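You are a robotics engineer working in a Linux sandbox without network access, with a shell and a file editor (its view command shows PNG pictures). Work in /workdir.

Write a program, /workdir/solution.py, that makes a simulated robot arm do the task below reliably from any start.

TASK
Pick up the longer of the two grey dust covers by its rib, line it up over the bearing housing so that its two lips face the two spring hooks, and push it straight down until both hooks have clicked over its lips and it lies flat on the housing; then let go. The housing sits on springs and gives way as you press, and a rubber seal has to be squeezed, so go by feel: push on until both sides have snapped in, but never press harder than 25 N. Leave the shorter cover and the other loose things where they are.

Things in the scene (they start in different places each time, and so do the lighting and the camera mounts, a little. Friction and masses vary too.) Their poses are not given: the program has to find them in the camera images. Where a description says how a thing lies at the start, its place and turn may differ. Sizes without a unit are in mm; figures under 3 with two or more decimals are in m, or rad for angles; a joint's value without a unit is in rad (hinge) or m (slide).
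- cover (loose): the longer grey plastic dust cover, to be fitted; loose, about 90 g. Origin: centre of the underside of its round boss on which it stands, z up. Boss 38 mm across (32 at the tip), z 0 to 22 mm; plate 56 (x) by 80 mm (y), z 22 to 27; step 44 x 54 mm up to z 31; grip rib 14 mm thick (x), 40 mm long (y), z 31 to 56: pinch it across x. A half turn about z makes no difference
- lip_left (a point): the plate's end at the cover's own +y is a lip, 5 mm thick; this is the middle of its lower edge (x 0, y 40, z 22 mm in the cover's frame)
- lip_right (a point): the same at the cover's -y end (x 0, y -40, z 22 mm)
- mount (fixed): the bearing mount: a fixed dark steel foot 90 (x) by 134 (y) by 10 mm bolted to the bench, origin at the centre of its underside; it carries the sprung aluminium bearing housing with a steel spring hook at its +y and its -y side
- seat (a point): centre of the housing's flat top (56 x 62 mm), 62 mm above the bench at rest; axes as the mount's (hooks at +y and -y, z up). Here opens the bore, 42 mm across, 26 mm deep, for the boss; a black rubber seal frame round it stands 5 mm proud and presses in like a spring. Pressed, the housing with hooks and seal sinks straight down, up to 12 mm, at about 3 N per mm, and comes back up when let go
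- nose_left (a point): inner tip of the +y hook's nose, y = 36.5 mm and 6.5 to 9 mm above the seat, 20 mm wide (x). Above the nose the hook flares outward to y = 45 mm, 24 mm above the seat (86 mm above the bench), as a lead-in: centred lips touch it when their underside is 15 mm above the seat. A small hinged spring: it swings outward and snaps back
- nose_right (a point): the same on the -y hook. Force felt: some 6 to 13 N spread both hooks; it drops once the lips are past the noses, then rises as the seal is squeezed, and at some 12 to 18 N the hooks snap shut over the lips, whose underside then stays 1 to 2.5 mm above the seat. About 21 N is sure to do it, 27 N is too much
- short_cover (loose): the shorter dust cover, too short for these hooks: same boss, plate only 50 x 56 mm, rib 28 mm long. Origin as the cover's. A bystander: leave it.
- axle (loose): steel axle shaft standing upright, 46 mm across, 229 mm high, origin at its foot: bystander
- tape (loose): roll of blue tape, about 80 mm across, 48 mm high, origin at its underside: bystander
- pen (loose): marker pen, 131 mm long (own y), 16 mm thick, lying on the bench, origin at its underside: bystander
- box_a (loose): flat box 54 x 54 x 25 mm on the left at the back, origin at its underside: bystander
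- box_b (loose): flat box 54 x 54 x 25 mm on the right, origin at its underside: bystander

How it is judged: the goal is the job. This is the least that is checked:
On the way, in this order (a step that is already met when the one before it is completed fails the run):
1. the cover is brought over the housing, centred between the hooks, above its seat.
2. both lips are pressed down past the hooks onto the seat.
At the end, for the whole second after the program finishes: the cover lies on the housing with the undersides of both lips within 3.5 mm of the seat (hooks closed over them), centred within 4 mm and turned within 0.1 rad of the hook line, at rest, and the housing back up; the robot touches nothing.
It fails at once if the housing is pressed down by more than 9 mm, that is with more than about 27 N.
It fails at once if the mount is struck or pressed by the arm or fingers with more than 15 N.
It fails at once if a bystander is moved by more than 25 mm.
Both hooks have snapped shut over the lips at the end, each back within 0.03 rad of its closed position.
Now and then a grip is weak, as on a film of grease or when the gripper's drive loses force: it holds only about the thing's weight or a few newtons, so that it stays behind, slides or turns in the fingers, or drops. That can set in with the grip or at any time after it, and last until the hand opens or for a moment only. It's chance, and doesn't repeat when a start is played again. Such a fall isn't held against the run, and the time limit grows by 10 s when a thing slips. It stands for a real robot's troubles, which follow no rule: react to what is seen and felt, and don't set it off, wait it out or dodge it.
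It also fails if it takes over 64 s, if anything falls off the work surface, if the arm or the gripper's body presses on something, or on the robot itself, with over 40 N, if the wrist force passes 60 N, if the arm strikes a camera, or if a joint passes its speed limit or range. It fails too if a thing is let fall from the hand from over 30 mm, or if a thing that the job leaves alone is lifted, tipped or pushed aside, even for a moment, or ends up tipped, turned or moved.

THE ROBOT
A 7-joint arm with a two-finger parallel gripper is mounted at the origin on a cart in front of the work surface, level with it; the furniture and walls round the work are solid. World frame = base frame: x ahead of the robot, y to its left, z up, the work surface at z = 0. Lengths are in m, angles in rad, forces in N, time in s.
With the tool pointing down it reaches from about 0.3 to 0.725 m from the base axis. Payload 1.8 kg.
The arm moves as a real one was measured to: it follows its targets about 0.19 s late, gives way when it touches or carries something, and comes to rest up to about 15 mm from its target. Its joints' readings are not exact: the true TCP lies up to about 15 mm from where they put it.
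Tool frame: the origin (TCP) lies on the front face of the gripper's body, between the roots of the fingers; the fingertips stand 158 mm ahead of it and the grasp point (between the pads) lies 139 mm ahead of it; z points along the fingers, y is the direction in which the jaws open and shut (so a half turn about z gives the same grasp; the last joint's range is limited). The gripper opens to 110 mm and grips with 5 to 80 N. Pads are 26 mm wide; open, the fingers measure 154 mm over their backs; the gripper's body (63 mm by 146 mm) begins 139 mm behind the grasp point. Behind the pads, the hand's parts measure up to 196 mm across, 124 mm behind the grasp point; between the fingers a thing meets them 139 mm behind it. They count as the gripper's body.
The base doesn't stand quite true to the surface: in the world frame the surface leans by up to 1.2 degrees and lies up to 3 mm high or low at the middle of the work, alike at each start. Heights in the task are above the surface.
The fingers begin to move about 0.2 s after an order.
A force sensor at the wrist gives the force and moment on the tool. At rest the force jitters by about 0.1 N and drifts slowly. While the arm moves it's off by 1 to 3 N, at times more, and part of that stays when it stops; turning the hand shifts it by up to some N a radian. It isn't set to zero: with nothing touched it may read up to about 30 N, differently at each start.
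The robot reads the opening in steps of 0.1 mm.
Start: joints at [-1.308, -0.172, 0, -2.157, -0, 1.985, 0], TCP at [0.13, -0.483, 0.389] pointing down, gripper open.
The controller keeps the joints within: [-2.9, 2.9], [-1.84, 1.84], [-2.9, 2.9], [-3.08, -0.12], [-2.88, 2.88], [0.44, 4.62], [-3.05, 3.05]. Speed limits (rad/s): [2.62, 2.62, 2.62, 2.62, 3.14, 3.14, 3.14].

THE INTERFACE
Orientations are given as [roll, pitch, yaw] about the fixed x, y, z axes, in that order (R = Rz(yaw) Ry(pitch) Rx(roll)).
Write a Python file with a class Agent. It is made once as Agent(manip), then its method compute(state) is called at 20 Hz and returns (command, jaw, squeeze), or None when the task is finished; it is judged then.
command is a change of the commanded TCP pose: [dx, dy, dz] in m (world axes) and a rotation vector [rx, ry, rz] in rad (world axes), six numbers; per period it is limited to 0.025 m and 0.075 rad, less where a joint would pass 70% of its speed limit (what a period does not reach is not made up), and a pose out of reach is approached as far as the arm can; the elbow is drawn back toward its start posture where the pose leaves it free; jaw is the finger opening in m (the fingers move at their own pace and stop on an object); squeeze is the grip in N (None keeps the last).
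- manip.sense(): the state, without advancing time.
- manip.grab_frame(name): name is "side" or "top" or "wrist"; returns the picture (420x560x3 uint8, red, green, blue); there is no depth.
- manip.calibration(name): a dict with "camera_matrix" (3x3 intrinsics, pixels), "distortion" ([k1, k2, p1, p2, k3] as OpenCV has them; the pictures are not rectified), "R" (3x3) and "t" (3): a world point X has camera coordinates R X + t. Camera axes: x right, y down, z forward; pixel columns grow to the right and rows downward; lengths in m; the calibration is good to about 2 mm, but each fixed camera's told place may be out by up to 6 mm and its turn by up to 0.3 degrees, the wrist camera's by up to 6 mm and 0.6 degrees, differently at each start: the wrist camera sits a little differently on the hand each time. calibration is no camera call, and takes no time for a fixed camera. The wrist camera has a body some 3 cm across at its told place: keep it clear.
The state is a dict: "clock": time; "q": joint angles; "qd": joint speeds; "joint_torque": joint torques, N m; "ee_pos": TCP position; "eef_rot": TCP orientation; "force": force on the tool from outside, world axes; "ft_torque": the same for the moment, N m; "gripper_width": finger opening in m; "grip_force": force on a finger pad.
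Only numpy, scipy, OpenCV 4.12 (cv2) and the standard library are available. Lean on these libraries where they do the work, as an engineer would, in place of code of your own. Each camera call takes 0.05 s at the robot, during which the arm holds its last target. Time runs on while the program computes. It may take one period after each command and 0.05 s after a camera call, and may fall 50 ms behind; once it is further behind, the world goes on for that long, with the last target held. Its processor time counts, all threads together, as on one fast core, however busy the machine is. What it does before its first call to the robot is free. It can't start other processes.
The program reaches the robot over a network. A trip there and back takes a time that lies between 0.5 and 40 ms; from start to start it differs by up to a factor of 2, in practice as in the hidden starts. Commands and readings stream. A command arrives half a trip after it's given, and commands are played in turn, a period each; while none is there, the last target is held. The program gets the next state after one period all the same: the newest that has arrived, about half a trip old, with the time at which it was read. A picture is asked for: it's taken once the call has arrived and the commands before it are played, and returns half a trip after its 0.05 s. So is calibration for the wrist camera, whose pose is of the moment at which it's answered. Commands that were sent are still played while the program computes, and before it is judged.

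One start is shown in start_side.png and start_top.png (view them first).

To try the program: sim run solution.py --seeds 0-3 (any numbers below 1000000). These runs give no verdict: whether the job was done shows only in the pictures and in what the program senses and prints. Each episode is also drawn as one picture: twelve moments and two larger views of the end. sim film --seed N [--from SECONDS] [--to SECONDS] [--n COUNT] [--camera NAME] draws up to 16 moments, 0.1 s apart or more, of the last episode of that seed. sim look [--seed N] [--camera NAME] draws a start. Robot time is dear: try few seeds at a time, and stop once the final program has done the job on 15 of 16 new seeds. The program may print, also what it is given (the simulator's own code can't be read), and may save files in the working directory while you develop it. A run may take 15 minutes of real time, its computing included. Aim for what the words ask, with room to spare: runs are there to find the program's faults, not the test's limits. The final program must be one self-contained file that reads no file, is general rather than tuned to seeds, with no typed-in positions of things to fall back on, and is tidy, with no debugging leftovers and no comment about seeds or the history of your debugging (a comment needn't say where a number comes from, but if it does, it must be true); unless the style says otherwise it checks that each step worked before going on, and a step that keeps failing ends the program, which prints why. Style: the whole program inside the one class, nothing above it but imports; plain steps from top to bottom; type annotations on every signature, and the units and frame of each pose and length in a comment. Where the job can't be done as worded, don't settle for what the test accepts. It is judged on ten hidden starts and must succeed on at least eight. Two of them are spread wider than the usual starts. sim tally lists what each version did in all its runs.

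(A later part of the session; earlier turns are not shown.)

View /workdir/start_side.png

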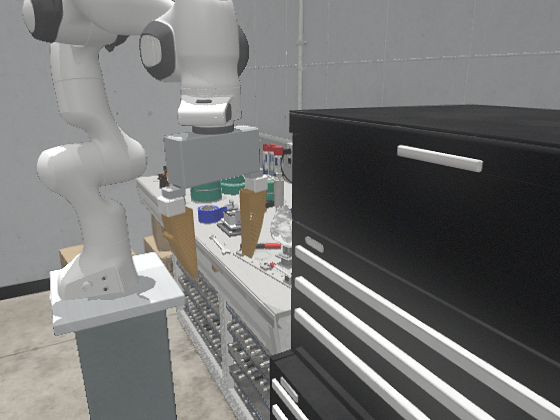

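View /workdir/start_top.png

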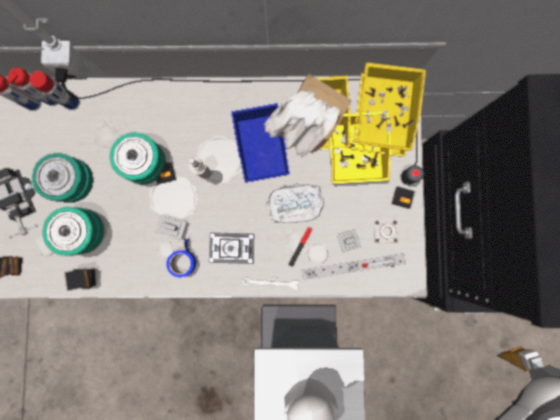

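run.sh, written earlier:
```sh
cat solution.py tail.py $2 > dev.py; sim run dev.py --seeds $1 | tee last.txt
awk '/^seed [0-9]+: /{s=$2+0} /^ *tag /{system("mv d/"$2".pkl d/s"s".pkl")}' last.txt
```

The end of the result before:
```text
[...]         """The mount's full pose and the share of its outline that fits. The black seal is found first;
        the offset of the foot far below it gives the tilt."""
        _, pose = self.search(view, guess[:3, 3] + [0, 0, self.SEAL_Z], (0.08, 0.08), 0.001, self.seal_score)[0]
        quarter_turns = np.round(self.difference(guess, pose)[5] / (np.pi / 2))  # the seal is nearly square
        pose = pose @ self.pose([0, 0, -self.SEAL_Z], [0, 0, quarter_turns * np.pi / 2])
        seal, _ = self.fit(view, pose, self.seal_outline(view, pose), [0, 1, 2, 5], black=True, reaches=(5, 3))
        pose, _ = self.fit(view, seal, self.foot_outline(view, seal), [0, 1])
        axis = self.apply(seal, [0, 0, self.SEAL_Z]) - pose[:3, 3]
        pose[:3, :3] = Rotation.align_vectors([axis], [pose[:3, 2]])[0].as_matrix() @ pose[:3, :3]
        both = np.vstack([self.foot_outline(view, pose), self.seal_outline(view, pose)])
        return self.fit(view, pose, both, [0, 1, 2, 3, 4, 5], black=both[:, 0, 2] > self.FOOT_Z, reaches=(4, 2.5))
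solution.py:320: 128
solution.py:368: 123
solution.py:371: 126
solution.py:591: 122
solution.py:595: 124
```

```bash
cd /workdir && cat -n solution.py | sed -n 1,400p
```

```bash
cd /workdir && cat -n solution.py | sed -n 400,800p; cat run.sh tail.py
```

```text
     1	from collections import deque
     2	from collections.abc import Callable, Generator
     3	from typing import Any
     4	
     5	import cv2
     6	import numpy as np
     7	from scipy.optimize import least_squares
     8	from scipy.spatial.transform import Rotation
     9	
    10	
    11	class Agent:
    12	    """Finds the long dust cover, picks it up by its rib and snaps it onto the housing.
    13	
    14	    Lengths are in m, angles in rad, forces in N, times in s. "World" is the base frame as the
    15	    joint readings give it. A pose is a 4x4 matrix from a thing's own frame to the world. The
    16	    "hand" frame is the tool frame moved forward to between the fingertips; its "yaw" is the
    17	    heading of its x axis, which runs along the rib and toward the wrist camera.
    18	    """
    19	
    20	    Steps = Generator[np.ndarray, None, Any]  # yields one command per period
    21	    View = dict[str, np.ndarray]  # a picture with its camera model
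    22	
    23	    class Failure(Exception):
    24	        """A step did not work; the message says why."""
    25	
    26	    class Slip(Exception):
    27	        """The cover is not, or no longer, properly in the hand."""
    28	
    29	    # The robot.
    30	    PERIOD = 0.05
    31	    LAG_PERIODS = 4  # how late the arm follows its targets
    32	    FINGER_LENGTH = 0.158  # tool frame, z: TCP to fingertips
    33	    TIP_CORNER = (0.0118, 0.0013)  # hand frame: a fingertip's corner as seen: x, and y beyond its pad's face
    34	    SENSOR_HEIGHT = 0.32  # hand frame, z: from the force sensor to the held cover's lips
    35	    ORANGE = -2.2  # in a view's blue-to-red channel the fingers are below this
    36	    ROUTE = ((0.16, -0.30), (0.36, -0.10))  # world x, y: the way from the parked pose round the tool chest
    37	    LOOK_Z = 0.135  # world z of the hand for looking and for travelling empty
    38	    JAW_LOOK, JAW_GRIP = 0.056, 0.038  # the latter is narrower than the cover's step, so it cannot pinch that
    39	    SQUEEZE, LOOSE_SQUEEZE = 40.0, 15.0
    40	    PRESS = 21.5  # the force that the push approaches from below
    41	    AXLE_LEAN = 0.17  # by which the hand leans away from an axle next to the cover
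    42	    LAST_TRY = 50.0  # no new try is begun after this time
    43	
    44	    # The cover, in its own frame.
    45	    PLATE = (0.056, 0.080)  # size in x, y
    46	    LIP_Z, PLATE_Z = 0.022, 0.027  # the plate's underside and top
    47	    GRIP_Z = 0.0355  # where the fingertips go, just above the step
    48	    HELD_TURN = (np.pi / np.sqrt(2), np.pi / np.sqrt(2), 0)  # its rotation vector in the hand frame when held
    49	
    50	    # The mount, in its own frame.
    51	    FOOT = (0.090, 0.134)  # size in x, y
    52	    SEAL, SEAL_INSIDE = (0.0555, 0.0595), (0.0475, 0.0515)  # outer and inner size in x, y
    53	    FOOT_Z, SEAT_Z, SEAL_Z, HOOK_Z = 0.010, 0.062, 0.067, 0.086  # their tops
    54	
    55	    # The axle's silhouette in its own frame, as (height, radius): shaft, collar, threaded end.
    56	    AXLE_PROFILE = (*((0.005 + 0.012 * i, 0.020) for i in range(8)),
    57	                    (0.115, 0.0235), (0.135, 0.0235), (0.19, 0.0095), (0.205, 0.007), (0.22, 0.007))
    58	
    59	    def __init__(self, manip: Any) -> None:
    60	        cv2.setNumThreads(1)
    61	        self.manip = manip
    62	        self.read(manip.sense())
    63	        self.jaw, self.squeeze = self.state["gripper_width"], self.SQUEEZE
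    64	
    65	        # The hand's goal: world x, y, z, yaw, and its lean from vertical as a world rotation vector.
    66	        self.goal = np.concatenate([self.hand[:3, 3], self.state["eef_rot"][2:], np.zeros(3)])
    67	        self.recent = deque([self.hand] * self.LAG_PERIODS, self.LAG_PERIODS)  # the latest goals as poses
    68	        self.trim = np.zeros(6)  # world shift and turn added to the goal to overcome joint friction
    69	        self.sent = self.hand @ self.pose([0, 0, -self.FINGER_LENGTH])  # the commanded TCP pose
    70	        self.zero = self.wrench()  # the wrist sensor's reading with nothing touched
    71	
    72	        self.camera_shift = np.zeros(3)  # wrist camera frame: correction of its told place
    73	        self.mount = np.eye(4)  # the mount's pose
    74	        self.mount_yaw = 0.0  # the hand's yaw for inserting
    75	        self.lean = np.zeros(3)  # world rotation vector: the lean that makes the hand square to the bench
    76	        self.first_look = None  # view of the empty mount, its pose in that view, and the hand's goal then
    77	        self.axle = None  # world place of the axle, if it is in the way of the gripper's body
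    78	        self.held = np.eye(4)  # from the held cover's frame to the hand frame
    79	        self.aim = 0.0  # mount frame, y: correction, found by feel, of where the cover is put
    80	        self.steps = self.job()
    81	
    82	    def compute(self, state: dict[str, Any]) -> tuple[np.ndarray, float, float] | None:
    83	        self.read(state)
    84	        try:
    85	            return next(self.steps), self.jaw, self.squeeze
    86	        except StopIteration:
    87	            return None
    88	        except self.Failure as failure:
    89	            self.say(f"giving up: {failure}")
    90	            return None
    91	
    92	    # ------------------------------------------------------------------ the job
    93	
    94	    def job(self) -> Steps:
    95	        self.calibrate_wrist_camera(self.view("wrist"))
    96	        mounts, covers = self.survey()
    97	        self.jaw = self.JAW_LOOK
    98	        for x, y in self.ROUTE:
    99	            yield from self.move(np.array([x, y, self.goal[2]]), -np.pi / 2, self.lean, 0.4)
   100	        yield from self.locate_mount(mounts)
   101	        covers = [pose for pose in covers if np.linalg.norm((pose - self.mount)[:2, 3]) > 0.07]
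   102	
   103	        in_housing = False
   104	        for _ in range(4):
   105	            try:
   106	                if in_housing:
   107	                    yield from self.grip_in_housing()
   108	                else:
   109	                    cover = yield from self.locate_cover(covers)
   110	                    yield from self.pick_up(cover)
   111	                    yield from self.carry()
   112	                    yield from self.line_up()
   113	                yield from self.insert()
   114	                yield from self.let_go()
   115	                if (yield from self.hooks_shut()):
   116	                    self.say("done: both hooks are shut over the lips")
   117	                    return
   118	                in_housing = True
   119	            except self.Slip as slip:
   120	                self.say(f"slip: {slip}")
   121	                lost = self.hand @ self.held
   122	                covers = [lost, lost @ self.pose([0, -0.08, 0])]  # the second look sees what the fingers hid
   123	                in_housing = not in_housing and np.linalg.norm((lost - self.mount)[:2, 3]) < 0.012
   124	                yield from self.let_go()
   125	            if self.state["clock"] > self.LAST_TRY:
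   126	                break
   127	        raise self.Failure("no tries or time left, and the cover is not seen to be latched")
   128	
   129	    def survey(self) -> tuple[list[np.ndarray], list[np.ndarray]]:
   130	        """Likely poses of the mount and of the long cover from the top camera, best first."""
   131	        view = self.view("top")
   132	        centre, reach = np.array([0.52, 0.19, 0.0]), (0.24, 0.48)  # world: the bench within the arm's reach
   133	        mounts = self.search(view, centre + [0, 0, self.FOOT_Z], reach, 0.004, self.mount_score)
   134	        covers = self.search(view, centre + [0, 0, self.PLATE_Z], reach, 0.003, self.cover_score)
   135	        mounts = [pose @ self.pose([0, 0, -self.FOOT_Z]) for _, pose in mounts if self.within_reach(pose)]
   136	        covers = [pose @ self.pose([0, 0, -self.PLATE_Z]) for _, pose in covers if self.within_reach(pose)]
   137	        return mounts, covers
   138	
   139	    @staticmethod
   140	    def within_reach(pose: np.ndarray) -> bool:
   141	        x, y = pose[:2, 3]  # world; the bounds keep the hand over the bench and off the tool chest
   142	        return x > 0.34 and y > -0.23 and np.hypot(x, y) < 0.76
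   143	
   144	    def look_at(self, thing: np.ndarray, yaw: float) -> Steps:
   145	        """The wrist camera's view of a thing, from where the fingers hide little of it."""
   146	        place = thing[:2, 3] - 0.03 * np.array([np.cos(yaw), np.sin(yaw)])  # world x, y
   147	        place *= min(1, 0.715 / np.linalg.norm(place))  # within the arm's reach
   148	        self.trim[:] = 0
   149	        yield from self.move(np.append(place, self.LOOK_Z), yaw, self.lean, 0.4)
   150	        yield from self.wait(0.45)
   151	        return self.view("wrist")
   152	
   153	    def locate_mount(self, guesses: list[np.ndarray]) -> Steps:
   154	        """Visits the guessed poses until the wrist camera confirms and measures the mount."""
   155	        for guess in guesses[:3]:
   156	            view = yield from self.look_at(guess, self.grip_yaw(guess))
   157	            self.mount, share = self.fit_mount(view, guess)
   158	            self.say(f"mount at {self.mount[:3, 3].round(3)}: {share:.0%} of its outline fits")
   159	            if share > 0.7:
   160	                self.first_look = (view, self.mount, self.goal.copy())
   161	                self.lean = Rotation.align_vectors([self.mount[:3, 2]], [[0, 0, 1]])[0].as_rotvec()
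   162	                self.mount_yaw = self.yaw_along(self.mount, self.goal[3])
   163	                return
   164	        raise self.Failure("the mount was not found")
   165	
   166	    def locate_cover(self, guesses: list[np.ndarray]) -> Steps:
   167	        """Visits the guessed poses until the long cover's outline fits, upright on the bench. Returns its pose."""
   168	        for guess in guesses[:4]:
   169	            view = yield from self.look_at(guess, self.grip_yaw(guess))
   170	            centre = np.append(guess[:2, 3], self.PLATE_Z)
   171	            for _, pose in self.search(view, centre, (0.13, 0.13), 0.002, self.cover_score)[:3]:
   172	                pose[:3, :3] = Rotation.from_rotvec(self.lean).as_matrix() @ pose[:3, :3]
   173	                pose = pose @ self.pose([0, 0, -self.PLATE_Z])
   174	                cover, share = self.fit(view, pose, self.cover_outline(view, pose), [0, 1, 2, 5])
   175	                if share > 0.7 and abs(cover[2, 3]) < 0.03:
   176	                    self.say(f"cover at {cover[:3, 3].round(3)}: {share:.0%} of its outline fits")
   177	                    self.spot_axle(view, cover)
   178	                    return cover
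   179	        raise self.Failure("the long cover is not seen standing upright on the bench")
   180	
   181	    def grip_yaw(self, thing: np.ndarray) -> float:
   182	        """The hand yaw along a thing's y axis that needs the least turning and keeps the last joint in range."""
   183	        last_joint = np.arctan2(thing[1, 3], thing[0, 3]) - self.yaw_along(thing, self.goal[3])
   184	        return self.yaw_along(thing, self.goal[3]) + np.pi * np.sign(last_joint) * (abs(last_joint) > 2.75)
   185	
   186	    def pick_up(self, cover: np.ndarray) -> Steps:
   187	        """Comes straight down on the rib, grips it, and checks with a short lift that the cover follows."""
   188	        grip = self.apply(cover, [0, 0, self.GRIP_Z])  # world
   189	        lean = self.lean.copy()
   190	        if self.axle is not None:  # lean the gripper's wide body away; the fingers tilt the cover as they close
   191	            side = np.sign((self.axle - grip) @ cover[:3, 0])
   192	            lean -= side * self.AXLE_LEAN * cover[:3, 1]
   193	        self.jaw = self.JAW_GRIP
   194	        yield from self.move(self.apply(cover, [0, 0, 0.092]), self.grip_yaw(cover), lean)
   195	        yield from self.settle(0.004)
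   196	        self.zero = self.wrench()
   197	        yield from self.lower(grip, 0.06)
   198	        offset = (cover[:3, 3] - self.hand[:3, 3]) @ self.hand[:3, :3]  # hand frame
   199	        self.held = self.pose([offset[0], 0, offset[2]], self.HELD_TURN)
   200	        if offset[2] > self.GRIP_Z + 0.012:
   201	            across = self.hand[:3, 1]
   202	            self.axle = self.hand[:3, 3] + 0.1 * np.sign(self.lever(self.load(), across)) * across
   203	            raise self.Slip("something is in the hand's way")
   204	        yield from self.settle(0.002)
   205	        self.held[2, 3] = (cover[:3, 3] - self.hand[:3, 3]) @ self.hand[:3, 2]
   206	        yield from self.close()
   207	        if not self.measure_hold(self.view("wrist"), 8):
   208	            raise self.Slip("the cover is not seen between the fingers")
   209	
   210	        yield from self.rise(self.goal[2] + 0.026, 0.1, loaded=True)
   211	        yield from self.wait(0.3)
   212	        if self.has_sunk(self.view("wrist")):
   213	            yield from self.lower(grip + [0, 0, 0.004])
   214	            raise self.Slip("the cover stayed behind")
   215	
   216	    def close(self) -> Steps:
   217	        self.jaw, self.squeeze = 0.0, self.SQUEEZE
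   218	        yield from self.wait(0.7)
   219	        if not self.holding():
   220	            raise self.Slip("the fingers did not close on the rib")
   221	        if self.state["grip_force"] < self.SQUEEZE / 4:
   222	            raise self.Slip("the grip is weak")
   223	
   224	    def holding(self) -> bool:
   225	        return 0.008 < self.state["gripper_width"] < 0.017
   226	
   227	    def measure_hold(self, view: View, reach: float) -> bool:
   228	        """Measures from the near lip how far along the rib the cover is held. False if the lip is not
   229	        seen within reach pixels of where it should be."""
   230	        pose = view["hand"] @ self.held
   231	        pieces = self.cover_outline(view, pose, 0.008)
   232	        pose, share = self.fit(view, pose, pieces[pieces[:, 2, 1] > 0], [1], reaches=(reach, 2))
   233	        if share > 0.6:
   234	            self.held = np.linalg.inv(view["hand"]) @ pose
   235	        return share > 0.6
   236	
   237	    def has_sunk(self, view: View) -> bool:
   238	        """Whether the cover has slid down the fingers, which makes it look smaller."""
   239	        pose = view["hand"] @ self.held @ self.pose([0, 0, -0.006])
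   240	        pose, share = self.fit(view, pose, self.cover_outline(view, pose, 0.008), [0, 1, 2], reaches=(4, 2))
   241	        sunk = (np.linalg.inv(view["hand"]) @ pose - self.held)[2, 3]
   242	        return not self.holding() or (share > 0.6 and sunk > 0.009)
   243	
   244	    def hand_place(self, height: float) -> np.ndarray:
   245	        """Where the hand is (world) when the held cover's origin is height above the seat's centre."""
   246	        turn = Rotation.from_rotvec(self.lean) * Rotation.from_euler("xyz", [np.pi, 0, self.mount_yaw])
   247	        return self.apply(self.mount, [0, self.aim, self.SEAT_Z + height]) - turn.apply(self.held[:3, 3])
   248	
   249	    def cover_height(self) -> float:
   250	        """Height of the held cover's origin above the unpressed seat."""
   251	        return (np.linalg.inv(self.mount) @ self.hand @ self.held)[2, 3] - self.SEAT_Z
   252	
   253	    def carry(self) -> Steps:
   254	        """Lifts the cover clear of the hooks and takes it over the housing."""
   255	        above = self.hand_place(0.05)
   256	        yield from self.rise(above[2], 0.25, loaded=True)
   257	        yield from self.move(above, self.mount_yaw, self.lean, 0.25, loaded=True)
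   258	
   259	    def insert(self) -> Steps:
   260	        """Presses the cover in; if it catches on the way, lifts it and lines it up again."""
   261	        for _ in range(4):
   262	            if (yield from self.press()):
   263	                return
   264	            self.squeeze = self.SQUEEZE
   265	            yield from self.wait(0.3)
   266	            yield from self.line_up()
   267	        raise self.Failure("the cover does not go into the housing")
   268	
   269	    def line_up(self) -> Steps:
   270	        """Brings the cover to just above the hooks and centres it from a picture of both lip and foot."""
   271	        yield from self.move(self.hand_place(0.04), self.mount_yaw, self.lean, 0.08, loaded=True)
   272	        yield from self.settle(0.002)
   273	        yield from self.zero_force()
   274	        yield from self.lower(self.hand_place(0.016))
   275	        yield from self.settle(0.002)
   276	        if not self.holding():
   277	            raise self.Slip("the cover fell over the housing")
   278	        view = self.view("wrist")
   279	        self.measure_hold(view, 3)
   280	        pieces = self.foot_outline(view, self.mount)
   281	        pieces = pieces[pieces[:, 0, 1] * np.sign(self.eye(view, self.mount)[1]) > 0.02]  # not behind the cover
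   282	        mount, share = self.fit(view, self.mount, pieces, [0, 1, 5], reaches=(5, 2.5))
   283	        if share > 0.6:
   284	            self.mount = mount
   285	        self.goal[:2] = self.hand_place(0.012)[:2]
   286	        yield from self.settle(0.001)
   287	
   288	    def press(self) -> Steps:
   289	        """Pushes down by feel to PRESS and eases off again. True if the cover went all the way."""
   290	        up, along = self.mount[:3, 2], self.mount[:3, 1]
   291	        loads = deque(maxlen=3)
   292	        touched_at = None  # the cover's height above the seat at first contact
   293	        pressed_for, peak = 0.0, 0.0
   294	        for _ in range(200):
   295	            loads.append(self.load())
   296	            push, height = loads[-1][:3] @ up, self.cover_height()
   297	            peak = max(peak, push)
   298	            if touched_at is None and push > 2:
   299	                touched_at = height
   300	            if touched_at is None and not self.holding():
   301	                raise self.Slip("the cover fell into the housing")
   302	
   303	            # A lip on a hook's flat top: the load is one-sided and only the housing's springs give.
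   304	            if push > 8 and height > -0.012 and touched_at - height < 0.0008 + push / 1600:
   305	                lever = self.lever(np.mean(loads, axis=0), along)
   306	                if abs(lever) > 0.018:
   307	                    self.say("a lip has landed on top of a hook; shifting away from it")
   308	                    self.aim -= np.sign(lever) * 0.002
   309	                    yield from self.ease_off()
   310	                    return False
   311	
   312	            if push > 15:
   313	                self.squeeze = self.LOOSE_SQUEEZE  # so that the cover can pivot and lie flat on the seal
   314	            pressed_for += self.PERIOD * (push > self.PRESS - 1)
   315	            if pressed_for > 0.5:
   316	                break
   317	            guided = touched_at is not None or height < -0.006
   318	            speed = np.clip(0.003 * (self.PRESS - push), -0.03, 0.02 if guided else 0.012)
   319	            yield self.feel_along(-speed * up, guided)
   320	        self.say(f"pressed with up to {peak:.1f} N; the cover's boss went {-1000 * height:.0f} mm below the seat's rest height")
   321	        yield from self.ease_off()
   322	        return touched_at is not None and (height < -0.017 or touched_at - height > 0.0145)
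   323	
   324	    def ease_off(self) -> Steps:
   325	        """Backs off until the housing has come up, so that nothing springs when the hand opens."""
   326	        up = self.mount[:3, 2]
   327	        for _ in range(60):
   328	            push = self.load()[:3] @ up
   329	            if push < 5:
   330	                return
   331	            yield self.feel_along(min(0.004 * push, 0.04) * up, True)
   332	
   333	    def feel_along(self, velocity: np.ndarray, guided: bool) -> np.ndarray:
   334	        """One period's command at a velocity (world, m/s). If guided, the hand gives way to side forces."""
   335	        self.goal[:3] += self.PERIOD * velocity
   336	        if not guided:
   337	            return self.command(self.error())
   338	        force, up = self.load()[:3], self.mount[:3, 2]
   339	        side = force - (force @ up) * up
   340	        self.goal[:3] += self.PERIOD * 0.002 * (side - np.clip(side, -0.7, 0.7))
   341	        turn = self.error()[3:]
   342	        return self.command(np.append(np.zeros(3), 0.6 * (turn - np.clip(turn, -0.008, 0.008))))
   343	
   344	    def let_go(self) -> Steps:
   345	        self.jaw = self.JAW_GRIP
   346	        yield from self.wait(0.5)
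   347	        yield from self.rise(self.LOOK_Z, 0.2)
   348	        self.jaw = self.JAW_LOOK
   349	
   350	    def hooks_shut(self) -> Steps:
   351	        """True if both hooks stand where they stood before the cover was put in."""
   352	        before, mount, goal = self.first_look
   353	        self.trim[:] = 0
   354	        yield from self.move(goal[:3], goal[3], goal[4:])
   355	        yield from self.wait(0.45)
   356	        after = self.view("wrist")
   357	        openings = self.hook_openings(before, after, mount)
   358	        self.say(f"the hooks' tips stand {(1000 * openings).round(1)} mm outside their closed places")
   359	        return bool(np.all(openings < 0.002))
   360	
   361	    def hook_openings(self, before: View, after: View, mount: np.ndarray) -> np.ndarray:
   362	        """How far each hook's tip has moved outward between two views from about the same place."""
   363	        cell, profiles = 0.00025, []
   364	        x, y = np.meshgrid(np.linspace(-0.007, 0.007, 15), np.arange(0.036, 0.059, cell))
   365	        for view in (before, after):
   366	            pose, _ = self.fit(view, mount, self.foot_outline(view, mount), [0, 1, 2, 5])
   367	            for side in (1, -1):
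   368	                strip = self.sample(view, self.apply(pose, np.dstack([x, side * y, np.full_like(x, self.HOOK_Z)])))[..., 0]
   369	                profiles.append(np.median(np.diff(strip, axis=0), axis=1))
   370	        start, stop = round(0.003 / cell), round(0.015 / cell)  # the flare and its tip
   371	        matches = [cv2.matchTemplate(now, then[start:stop], cv2.TM_CCORR_NORMED) for then, now in zip(profiles, profiles[2:])]
   372	        return cell * (np.argmax(matches, axis=1).ravel() - start)
   373	
   374	    def grip_in_housing(self) -> Steps:
   375	        """Grips the cover where it lies in the housing, without lifting it."""
   376	        self.held = self.pose([0, 0, self.GRIP_Z], self.HELD_TURN)
   377	        self.jaw = self.JAW_GRIP
   378	        yield from self.move(self.hand_place(0.03), self.mount_yaw, self.lean)
   379	        yield from self.settle(0.002)
   380	        yield from self.zero_force()
   381	        yield from self.lower(self.hand_place(-0.017))
   382	        yield from self.close()
   383	
   384	    # ------------------------------------------------------------------ motion
   385	
   386	    def read(self, state: dict[str, Any]) -> None:
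   387	        self.state = state
   388	        tcp = self.pose(state["ee_pos"], Rotation.from_euler("xyz", state["eef_rot"]).as_rotvec())
   389	        self.hand = tcp @ self.pose([0, 0, self.FINGER_LENGTH])
   390	
   391	    def command(self, feedback: np.ndarray | float = 0.0) -> np.ndarray:
   392	        """One period's command toward the goal. feedback is the part of the error to work against."""
   393	        turn = Rotation.from_rotvec(self.goal[4:]) * Rotation.from_euler("xyz", [np.pi, 0, self.goal[3]])
   394	        self.recent.append(self.pose(self.goal[:3], turn.as_rotvec()))
   395	        most = np.repeat([0.005, 0.02], 3)  # m, rad
   396	        feedback = np.clip(feedback, -most, most)
   397	        swing = np.array([-self.goal[1], self.goal[0], 0, 0, 0, 0]) / np.hypot(*self.goal[:2])
   398	        swing *= swing @ feedback  # round the base the arm has little friction, and rings if steered hard
   399	        self.trim = np.clip(self.trim + self.PERIOD * (4.5 * (feedback - swing) + 1.8 * swing), -5 * most, 5 * most)
   400	        offset = self.trim + 0.9 * (feedback - swing)
```

```text
   400	        offset = self.trim + 0.9 * (feedback - swing)
   401	        wanted = self.pose(self.goal[:3] + offset[:3], (Rotation.from_rotvec(offset[3:]) * turn).as_rotvec())
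   402	        wanted = wanted @ self.pose([0, 0, -self.FINGER_LENGTH])
   403	        step = self.difference(wanted, self.sent)
   404	        self.sent = wanted
   405	        return step
   406	
   407	    def error(self) -> np.ndarray:
   408	        """World shift and turn by which the hand misses its goal, allowing for its lag. The height
   409	        is left out: correcting it would reverse the joints, and their friction would swing the hand."""
   410	        return self.difference(self.recent[0], self.hand) * [1, 1, 0, 1, 1, 1]
   411	
   412	    def move(self, place: np.ndarray, yaw: float, lean: np.ndarray, speed: float = 0.3, loaded: bool = False) -> Steps:
   413	        """Takes the hand straight to place (world) at a peak speed in m/s; if loaded, watches the grip."""
   414	        start, end = self.goal.copy(), np.concatenate([place, [yaw], lean])
   415	        distance, turn = np.linalg.norm((end - start)[:3]), np.linalg.norm((end - start)[3:])
   416	        duration = max(1.5 * distance / speed, 1.5 * turn / 1.2, 2.2 * np.sqrt(distance))
   417	        for share in np.linspace(0, 1, int(duration / self.PERIOD) + 2)[1:]:
   418	            if loaded and not self.holding():
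   419	                raise self.Slip("the cover fell on the way")
   420	            self.goal = start + (end - start) * share**2 * (3 - 2 * share)
   421	            yield self.command()
   422	
   423	    def rise(self, height: float, speed: float, loaded: bool = False) -> Steps:
   424	        """Lifts the hand square to the bench up to a world height."""
   425	        place = self.goal[:3] + max(height - self.goal[2], 0) * self.mount[:3, 2]
   426	        yield from self.move(place, self.goal[3], self.goal[4:], speed, loaded)
   427	
   428	    def lower(self, place: np.ndarray, speed: float = 0.04) -> Steps:
   429	        """Sinks precisely over place (world) until the hand is down at it, or touches something."""
   430	        self.goal[:2] = place[:2]
   431	        for _ in range(100):
   432	            remaining = self.hand[2, 3] - place[2]
   433	            if remaining < 0.0015 or self.load()[2] > 5:
   434	                return
   435	            self.goal[2] -= self.PERIOD * np.clip(2.5 * remaining, 0.008, speed)
   436	            yield self.command(self.error())
   437	        raise self.Failure("the hand does not come down")
   438	
   439	    def wait(self, duration: float) -> Steps:
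   440	        for _ in range(round(duration / self.PERIOD)):
   441	            yield self.command()
   442	
   443	    def settle(self, tolerance: float) -> Steps:
   444	        """Steers until the hand stays within tolerance (m) of the point below or above its goal."""
   445	        calm = 0
   446	        for _ in range(50):
   447	            yield self.command(self.error())
   448	            calm = calm + 1 if np.all(np.abs(self.error()) < tolerance * np.repeat([1, 10], 3)) else 0
   449	            if calm == self.LAG_PERIODS + 1:
   450	                return
   451	        self.say("the hand did not quite settle")
   452	
   453	    def zero_force(self) -> Steps:
   454	        """Averages the force reading with the arm at rest and touching nothing."""
   455	        readings = []
   456	        for _ in range(6):
   457	            yield self.command()
   458	            readings.append(self.wrench())
   459	        self.zero = np.mean(readings, axis=0)
   460	
   461	    def wrench(self) -> np.ndarray:
   462	        return np.concatenate([self.state["force"], self.state["ft_torque"]])
   463	
   464	    def load(self) -> np.ndarray:
   465	        """Force (N) and moment (N m) on the tool, world axes, since the last zeroing."""
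   466	        return self.wrench() - self.zero
   467	
   468	    def lever(self, load: np.ndarray, along: np.ndarray) -> float:
   469	        """How far from the hand's axis, along a level world direction, an upward load acts."""
   470	        force, moment, up = load[:3], load[3:], self.mount[:3, 2]
   471	        return float((moment @ np.cross(along, up) - self.SENSOR_HEIGHT * force @ along) / (force @ up))
   472	
   473	    def say(self, text: str) -> None:
   474	        print(f"{self.state['clock']:5.1f} s  {text}")
   475	
   476	    # ------------------------------------------------------------------ geometry
   477	
   478	    @staticmethod
   479	    def pose(place: Any, turn: Any = (0.0, 0.0, 0.0)) -> np.ndarray:
   480	        """The pose with this position and rotation vector."""
   481	        matrix = np.eye(4)
   482	        matrix[:3, :3] = Rotation.from_rotvec(turn).as_matrix()
   483	        matrix[:3, 3] = place
   484	        return matrix
   485	
   486	    @staticmethod
   487	    def difference(to: np.ndarray, start: np.ndarray) -> np.ndarray:
   488	        """Shift and rotation vector, in world axes, from one pose to another."""
   489	        turn = Rotation.from_matrix(to[:3, :3] @ start[:3, :3].T).as_rotvec()
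   490	        return np.concatenate([to[:3, 3] - start[:3, 3], turn])
   491	
   492	    @staticmethod
   493	    def apply(pose: np.ndarray, points: Any) -> np.ndarray:
   494	        return np.asarray(points) @ pose[:3, :3].T + pose[:3, 3]
   495	
   496	    @staticmethod
   497	    def yaw_along(thing: np.ndarray, near: float) -> float:
   498	        """The hand yaw along a thing's y axis that is nearest to a given yaw."""
   499	        heading = np.arctan2(thing[1, 1], thing[0, 1])
   500	        return float(heading + np.pi * np.round((near - heading) / np.pi))
   501	
   502	    # ------------------------------------------------------------------ cameras
   503	
   504	    def view(self, name: str) -> View:
   505	        """Takes a picture. Its channels become log brightness and two log colour ratios,
   506	        which shadows leave unchanged."""
   507	        picture = self.manip.grab_frame(name)
   508	        told = self.manip.calibration(name)
   509	        self.read(self.manip.sense())
   510	        return self.make_view(picture, told, name == "wrist")
   511	
   512	    def make_view(self, picture: np.ndarray, told: dict[str, Any], on_hand: bool) -> View:
   513	        from_world = np.eye(4)
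   514	        from_world[:3, :3] = told["R"]
   515	        from_world[:3, 3] = told["t"] + self.camera_shift * on_hand
   516	        mixing = np.float32([[1 / 3, 1 / 3, 1 / 3], [-4, 0, 4], [-3, 6, -3]])
   517	        return {"colours": cv2.transform(np.log(picture.astype(np.float32) + 5), mixing),
   518	                "from_world": from_world, "matrix": np.asarray(told["camera_matrix"]),
   519	                "distortion": np.asarray(told["distortion"]), "hand": self.hand}
   520	
   521	    def project(self, view: View, points: np.ndarray) -> np.ndarray:
   522	        """Pixels (column, row) of world points."""
   523	        seen = self.apply(view["from_world"], points).reshape(-1, 3)
   524	        pixels = cv2.projectPoints(seen, np.zeros(3), np.zeros(3), view["matrix"], view["distortion"])[0]
   525	        return pixels.reshape(*points.shape[:-1], 2)
   526	
   527	    def sample(self, view: View, points: np.ndarray) -> np.ndarray:
   528	        """The picture's colours at an array of world points."""
   529	        return self.colours_at(view, self.project(view, points))
   530	
   531	    @staticmethod
   532	    def colours_at(view: View, pixels: np.ndarray) -> np.ndarray:
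   533	        """The colours at an array of pixels; outside the picture they read as a finger's orange."""
   534	        lookup = np.float32(pixels).reshape(len(pixels), -1, 2)
   535	        colours = cv2.remap(view["colours"], lookup, None, cv2.INTER_LINEAR, borderValue=(3, -3, 0))
   536	        return colours.reshape(*pixels.shape[:-1], 3)
   537	
   538	    def calibrate_wrist_camera(self, view: View) -> None:
   539	        """Corrects the camera's place on the hand so that the fingertips' corners project where they appear."""
   540	        x, y = self.TIP_CORNER[0], self.TIP_CORNER[1] + self.state["gripper_width"] / 2
   541	        corners = self.apply(view["hand"], [[x, -y, 0], [x, y, 0]])  # world
   542	        orange = np.clip(-view["colours"][..., 1], 1.6, 2.8)
   543	        rows, columns = np.nonzero(cv2.morphologyEx(np.uint8(orange > -self.ORANGE), cv2.MORPH_OPEN, np.ones((2, 2))))
   544	        pixels = np.float32([columns, rows]).T
   545	        found = []
   546	        for expected, inward in zip(self.project(view, corners), (1, -1)):
   547	            near = pixels[np.abs(pixels - expected).max(axis=1) < 25]
   548	            if not len(near):
   549	                raise self.Failure("the wrist camera does not show the fingertips")
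   550	            found.append(near[np.argmax(near @ [0.5 * inward, -1])])
   551	        found = cv2.cornerSubPix(orange, np.float32(found), (5, 5), (1, 1), (cv2.TERM_CRITERIA_COUNT, 20, 0))
   552	
   553	        def misses(shift: np.ndarray) -> np.ndarray:
   554	            return (self.project(view, corners + shift @ view["from_world"][:3, :3]) - found).ravel()
   555	
   556	        self.camera_shift = least_squares(misses, np.zeros(3)).x
   557	        if np.linalg.norm(self.camera_shift) > 0.02:
   558	            raise self.Failure("the fingertips are not where the wrist camera should show them")
   559	
   560	    # ------------------------------------------------------------------ coarse search
   561	
   562	    def search(self, view: View, centre: np.ndarray, reach: tuple[float, float], cell: float,
   563	               scorer: Callable[[np.ndarray, float], np.ndarray]) -> list[tuple[float, np.ndarray]]:
   564	        """Scores every place and turn on the level plane within reach (x, y) of centre (world).
   565	        Returns the best few as (score, pose on that plane), best first."""
   566	        x, y = np.meshgrid(np.arange(-reach[0], reach[0], cell), np.arange(-reach[1], reach[1], cell))
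   567	        grid = centre + np.dstack([x, y, np.zeros_like(x)])
   568	        plan = self.sample(view, grid)
   569	        plan -= np.median(plan.reshape(-1, 3), axis=0)  # the bench's colour becomes zero
   570	        size = np.array(x.shape[::-1])
   571	        best, turns = np.zeros(x.shape, np.float32), np.zeros(x.shape)
   572	        for degrees in np.arange(0, 180, 7.5):
   573	            warp = cv2.getRotationMatrix2D(size / 2, degrees, 1)
   574	            turned_size = np.abs(warp[:, :2]) @ size
   575	            warp[:, 2] += (turned_size - size) / 2
   576	            scores = scorer(cv2.warpAffine(plan, warp, turned_size.astype(int)), cell)
   577	            scores = cv2.warpAffine(scores, warp, size, flags=cv2.INTER_LINEAR | cv2.WARP_INVERSE_MAP)
   578	            turns[scores > best] = np.radians(degrees)
   579	            best = np.maximum(best, scores)
   580	        hits = []
   581	        for _ in range(8):
   582	            _, score, _, (column, row) = cv2.minMaxLoc(best)
   583	            hits.append((score, self.pose(grid[row, column], [0, 0, turns[row, column]])))
   584	            cv2.circle(best, (column, row), int(0.04 / cell), 0, -1)
   585	        return hits
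   586	
   587	    def cover_score(self, plan: np.ndarray, cell: float) -> np.ndarray:
   588	        """High at an evenly grey, plate-sized patch whose four sides all set it off from the bench."""
   589	        size = np.array(self.PLATE) / cell
   590	        mean, variance = self.patch_colour(plan, 0.86 * size)
   591	        unlike = self.weighted(variance, [8, 70, 70]) + self.weighted((mean - np.float32([-0.25, 0.25, 0]))**2, [1.5] * 3)
   592	        plan = np.maximum(self.without_colourful(plan), np.float32([-0.2, -9, -9])) * np.float32([0.7, 1, 1])
   593	        tint = self.box_mean(plan, 0.86 * size)
   594	        tint /= np.sqrt(self.weighted(tint**2, [1, 1, 1]))[..., None] + 1e-3
   595	        sides = np.maximum([self.weighted(step * tint, [1, 1, 1]) for step in self.side_steps(plan, size, 0.004 / cell)], 0)
   596	        return np.prod(sides / (sides + 0.1), axis=0)**0.25 * np.exp(-unlike / 2)
   597	
   598	    def mount_score(self, plan: np.ndarray, cell: float) -> np.ndarray:
   599	        """High at a foot-sized patch with a dark, bluish rim round a mix of bright and dark greys."""
   600	        size = np.array(self.FOOT) / cell
   601	        mean, variance = self.patch_colour(plan, 0.8 * size)
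   602	        unlike = self.weighted(variance, [0, 12, 12]) + self.weighted((mean - np.float32([-0.25, 0.25, 0]))**2, [2] * 3)
   603	        steel = self.weighted(self.without_colourful(plan), [-0.5, 1, 0])
   604	        sides = np.maximum(self.side_steps(steel, size, 0.005 / cell), 0)
   605	        mixed = np.abs(variance[..., 0]) / (np.abs(variance[..., 0]) + 0.02)
   606	        return np.prod(sides / (sides + 0.3), axis=0)**0.25 * mixed * np.exp(-unlike / 2)
   607	
   608	    def seal_score(self, plan: np.ndarray, cell: float) -> np.ndarray:
   609	        """High where a seal-sized black frame surrounds something much brighter."""
   610	        steps = self.side_steps(plan[..., 0], np.array(self.SEAL_INSIDE) / cell, 0.002 / cell)
   611	        return np.prod(np.maximum(steps, 0), axis=0)**0.25
   612	
   613	    def spot_axle(self, view: View, cover: np.ndarray) -> None:
   614	        """Looks for the axle's silhouette on either side of the cover, where the gripper's body will be."""
   615	        x, y = np.meshgrid(np.arange(0.06, 0.116, 0.003), np.arange(-0.066, 0.067, 0.003))
   616	        feet = np.column_stack([x.ravel(), y.ravel(), np.zeros(x.size)])
   617	        feet, up = self.apply(cover, np.vstack([feet, -feet])), cover[:3, 2]
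   618	        across = np.cross(up, feet - self.eye(view, np.eye(4)))
   619	        across /= np.linalg.norm(across, axis=1, keepdims=True)
   620	        heights, radii = np.transpose(self.AXLE_PROFILE)
   621	        offsets = np.multiply.outer([1, -1], [radii - 0.003, radii + 0.003])  # left/right, inside/outside, height
   622	        points = feet[:, None, None, None] + offsets[..., None] * across[:, None, None, None] + np.outer(heights, up)
   623	        colours = self.sample(view, points)
   624	        hidden = colours[..., 1].min(axis=2) < self.ORANGE
   625	        inside, outside = colours[:, :, 0], colours[:, :, 1]
   626	        shaft = heights < 0.1  # plain and dark, unlike the shiny steps above it
   627	        step = outside[..., 0] - inside[..., 0]
   628	        step = np.where(shaft, np.maximum(step, 0), np.abs(step))
   629	        grey = np.linalg.norm(inside[..., 1:] - np.median(view["colours"][::8, ::8, 1:], axis=(0, 1)), axis=-1) < 0.3
   630	        evidence = np.where(hidden, 0.3, grey * step / (step + 0.05)).mean(axis=2)
   631	        spread = np.ma.array(inside[..., 0], mask=hidden | ~shaft).std(axis=(1, 2)).filled(0)
   632	        scores = np.sqrt(evidence.prod(axis=1)) * np.exp(-(spread / 0.2)**2)
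   633	        if scores.max() > 0.55:
   634	            self.axle = feet[np.argmax(scores)]
   635	            self.say(f"the axle stands close by, at {self.axle.round(3)}")
   636	
   637	    def side_steps(self, plan: np.ndarray, size: np.ndarray, band: float) -> list[np.ndarray]:
   638	        """Inside minus outside colour at each side of a rectangle centred on each cell; sizes in cells."""
   639	        steps = []
   640	        for axis in np.eye(2):
   641	            strips = self.box_mean(plan, 1.4 * band * axis + 0.9 * size * (1 - axis))
   642	            for outward in (axis, -axis):
   643	                inside, outside = (cv2.warpAffine(strips, np.column_stack([np.eye(2), -outward * (size / 2 + offset)]),
   644	                                                  plan.shape[1::-1]) for offset in (-band, band))
   645	                steps.append(inside - outside)
   646	        return steps
   647	
   648	    def patch_colour(self, plan: np.ndarray, size: np.ndarray) -> tuple[np.ndarray, np.ndarray]:
   649	        mean = self.box_mean(plan, size)
   650	        return mean, self.box_mean(plan**2, size) - mean**2
   651	
   652	    def without_colourful(self, plan: np.ndarray) -> np.ndarray:
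   653	        return plan * (cv2.dilate(self.weighted(plan**2, [0, 1, 1]), np.ones((3, 3))) < 1.0)[..., None]
   654	
   655	    @staticmethod
   656	    def box_mean(plan: np.ndarray, size: np.ndarray) -> np.ndarray:
   657	        return cv2.blur(plan, (size // 2 * 2 + 1).astype(int))
   658	
   659	    @staticmethod
   660	    def weighted(plan: np.ndarray, weights: list[float]) -> np.ndarray:
   661	        return cv2.transform(plan, np.float32([weights]))
   662	
   663	    # ------------------------------------------------------------------ fine fit
   664	
   665	    @staticmethod
   666	    def outline(size: Any, top: float, bottom: float, eye: np.ndarray, piece: float = 0.012) -> np.ndarray:
   667	        """The silhouette, seen from eye, of a slab centred on its frame's z axis. Returns short
   668	        pieces as rows of (middle, half extent, outward normal), all in the slab's frame."""
   669	        pieces, half = [], np.append(size, 0) / 2
   670	        for outward in np.array([[1.0, 0, 0], [0, 1, 0], [-1, 0, 0], [0, -1, 0]]):
   671	            along = np.cross([0, 0, 1], outward)
   672	            middle = outward * half + [0, 0, bottom if eye @ outward > half @ np.abs(outward) else top]
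   673	            span = half @ np.abs(along) - 0.003
   674	            count = round(2 * span / piece)
   675	            for offset in (np.arange(count) + 0.5) * 2 * span / count - span:
   676	                pieces.append([middle + offset * along, along * span / count, outward])
   677	        return np.array(pieces)
   678	
   679	    def find_edges(self, view: View, pose: np.ndarray, pieces: np.ndarray, reach: float,
   680	                   black: bool | np.ndarray) -> tuple[np.ndarray, np.ndarray, np.ndarray]:
   681	        """Looks across each piece, up to reach pixels, for a step in colour (where black: for a step to
   682	        brighter, going outward). Returns the steps' pixels, the outward directions in the picture, and
   683	        the steps' strengths (nan where a finger is in the way)."""
   684	        along = np.linspace(-1, 1, 15)[:, None]
   685	        lines = self.project(view, self.apply(pose, pieces[:, None, 0] + along * pieces[:, None, 1]))
   686	        across = (lines[:, -1] - lines[:, 0]) @ [[0, 1], [-1, 0]]
   687	        outward = self.project(view, self.apply(pose, pieces[:, 0] + 0.001 * pieces[:, 2])) - lines[:, 7]
   688	        across *= (np.sign(np.sum(across * outward, axis=1)) / np.linalg.norm(across, axis=1))[:, None]
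   689	        offsets = np.arange(-reach - 1, reach + 1.1, 0.25)
   690	        samples = self.colours_at(view, lines[:, :, None] + offsets[:, None] * across[:, None, None])
   691	        steps = samples[:, :, 8:] - samples[:, :, :-8]
   692	        brightening = np.maximum(np.median(steps[..., 0], axis=1), 0)
   693	        steps[..., 0] = np.arcsinh(steps[..., 0] / 0.06) * 0.06  # so that shadows do not outweigh colour
   694	        strength = np.where(np.reshape(black, (-1, 1)), brightening, np.linalg.norm(steps.mean(axis=1), axis=-1))
   695	        offsets = offsets[4:-4]
   696	        peak = offsets[np.argmax(strength * (1 - 0.3 * (offsets / reach)**2), axis=1)]
   697	        weights = np.maximum(strength - 0.6 * strength.max(axis=1, keepdims=True), 1e-9)
   698	        weights *= np.abs(offsets - peak[:, None]) <= 1.25
   699	        centre = weights @ offsets / weights.sum(axis=1)
   700	        hidden = samples[..., 1].min(axis=(1, 2)) < self.ORANGE
   701	        return lines[:, 7] + centre[:, None] * across, across, np.where(hidden, np.nan, strength.max(axis=1))
   702	
   703	    def fit(self, view: View, pose: np.ndarray, pieces: np.ndarray, free: list[int], 
   704	            black: bool | np.ndarray = False, reaches: tuple[float, ...] = (7, 4, 2.5)) -> tuple[np.ndarray, float]:
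   705	        """Moves a pose until its outline lies on the picture's edges. free lists the motions allowed:
   706	        0-2 along and 3-5 about its own axes. Also returns the share of the visible outline that fits."""
   707	        def moved(amounts: np.ndarray) -> np.ndarray:
   708	            motion = np.zeros(6)
   709	            motion[free] = amounts
   710	            return pose @ self.pose(motion[:3], motion[3:])
   711	
   712	        def misses(amounts: np.ndarray) -> np.ndarray:
   713	            pixels = self.project(view, self.apply(moved(amounts), pieces[:, 0]))
   714	            return np.sum((pixels - edges) * across, axis=1)[strength > 0.06]
   715	
   716	        for reach in reaches:
   717	            edges, across, strength = self.find_edges(view, pose, pieces, reach, black)
   718	            if np.sum(strength > 0.06) < len(free) + 2:
   719	                return pose, 0.0
   720	            result = least_squares(misses, np.zeros(len(free)), loss="cauchy", f_scale=reach / 6,
   721	                                   x_scale=np.repeat([0.001, 0.02], 3)[free], max_nfev=15)
   722	            pose = moved(result.x)
   723	        return pose, float(np.sum(np.abs(result.fun) < 0.9) / np.sum(np.isfinite(strength)))
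   724	
   725	    def eye(self, view: View, pose: np.ndarray) -> np.ndarray:
   726	        """The camera's place in a thing's frame."""
   727	        return np.linalg.inv(view["from_world"] @ pose)[:3, 3]
   728	
   729	    def cover_outline(self, view: View, pose: np.ndarray, piece: float = 0.012) -> np.ndarray:
   730	        return self.outline(self.PLATE, self.PLATE_Z, self.LIP_Z, self.eye(view, pose), piece)
   731	
   732	    def foot_outline(self, view: View, pose: np.ndarray) -> np.ndarray:
   733	        return self.outline(self.FOOT, self.FOOT_Z, 0, self.eye(view, pose))
   734	
   735	    def seal_outline(self, view: View, pose: np.ndarray) -> np.ndarray:
   736	        eye = self.eye(view, pose)
   737	        inner = self.outline(self.SEAL_INSIDE, self.SEAT_Z, self.SEAL_Z, eye)
   738	        inner[:, 2] *= -1
   739	        return np.vstack([self.outline(self.SEAL, self.SEAL_Z, self.SEAT_Z, eye), inner])
   740	
   741	    def fit_mount(self, view: View, guess: np.ndarray) -> tuple[np.ndarray, float]:
   742	        """The mount's full pose and the share of its outline that fits. The black seal is found first;
   743	        the offset of the foot far below it gives the tilt."""
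   744	        _, pose = self.search(view, guess[:3, 3] + [0, 0, self.SEAL_Z], (0.08, 0.08), 0.001, self.seal_score)[0]
   745	        quarter_turns = np.round(self.difference(guess, pose)[5] / (np.pi / 2))  # the seal is nearly square
   746	        pose = pose @ self.pose([0, 0, -self.SEAL_Z], [0, 0, quarter_turns * np.pi / 2])
   747	        seal, _ = self.fit(view, pose, self.seal_outline(view, pose), [0, 1, 2, 5], black=True, reaches=(5, 3))
   748	        pose, _ = self.fit(view, seal, self.foot_outline(view, seal), [0, 1])
   749	        axis = self.apply(seal, [0, 0, self.SEAL_Z]) - pose[:3, 3]
   750	        pose[:3, :3] = Rotation.align_vectors([axis], [pose[:3, 2]])[0].as_matrix() @ pose[:3, :3]
   751	        both = np.vstack([self.foot_outline(view, pose), self.seal_outline(view, pose)])
   752	        return self.fit(view, pose, both, [0, 1, 2, 3, 4, 5], black=both[:, 0, 2] > self.FOOT_Z, reaches=(4, 2.5))
cat solution.py tail.py $2 > dev.py; sim run dev.py --seeds $1 | tee last.txt
awk '/^seed [0-9]+: /{s=$2+0} /^ *tag /{system("mv d/"$2".pkl d/s"s".pkl")}' last.txt

import pickle as _pk, time as _t
_Base=Agent
class Agent(_Base):
    def __init__(s,m):
        s.log=[]; s.shots=[]; super().__init__(m)
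    def make_view(s,p,told,h):
        s.shots.append(('wrist' if h else 'top',p,told,s.state,{k:np.copy(getattr(s,k)) for k in ('mount','held','camera_shift') if hasattr(s,k)})); return super().make_view(p,told,h)
    def compute(s,st):
        r=super().compute(st)
        g=s.steps; names=[]
        while g is not None and g.gi_frame is not None: names.append(g.gi_code.co_name); g=g.gi_yieldfrom
        s.log.append(dict(st=st,goal=s.goal.copy(),trim=s.trim.copy(),err=s.error(),hand=s.hand.copy(),ph='/'.join(names),jaw=s.jaw))
        if not hasattr(s,'tag'): s.tag='%d'%(_t.time()%1e6); s.tag+='_%d'%abs(st['force'][0]*1000); print('tag',s.tag)
        if r is None or 62.9<st['clock']<63:
            _pk.dump((s.log,s.shots,{k:getattr(s,k,None) for k in('mount','held','zero','camera_shift')}),open(f'd/{s.tag}.pkl','wb')); print('shift',s.camera_shift.round(4))
        return r
```

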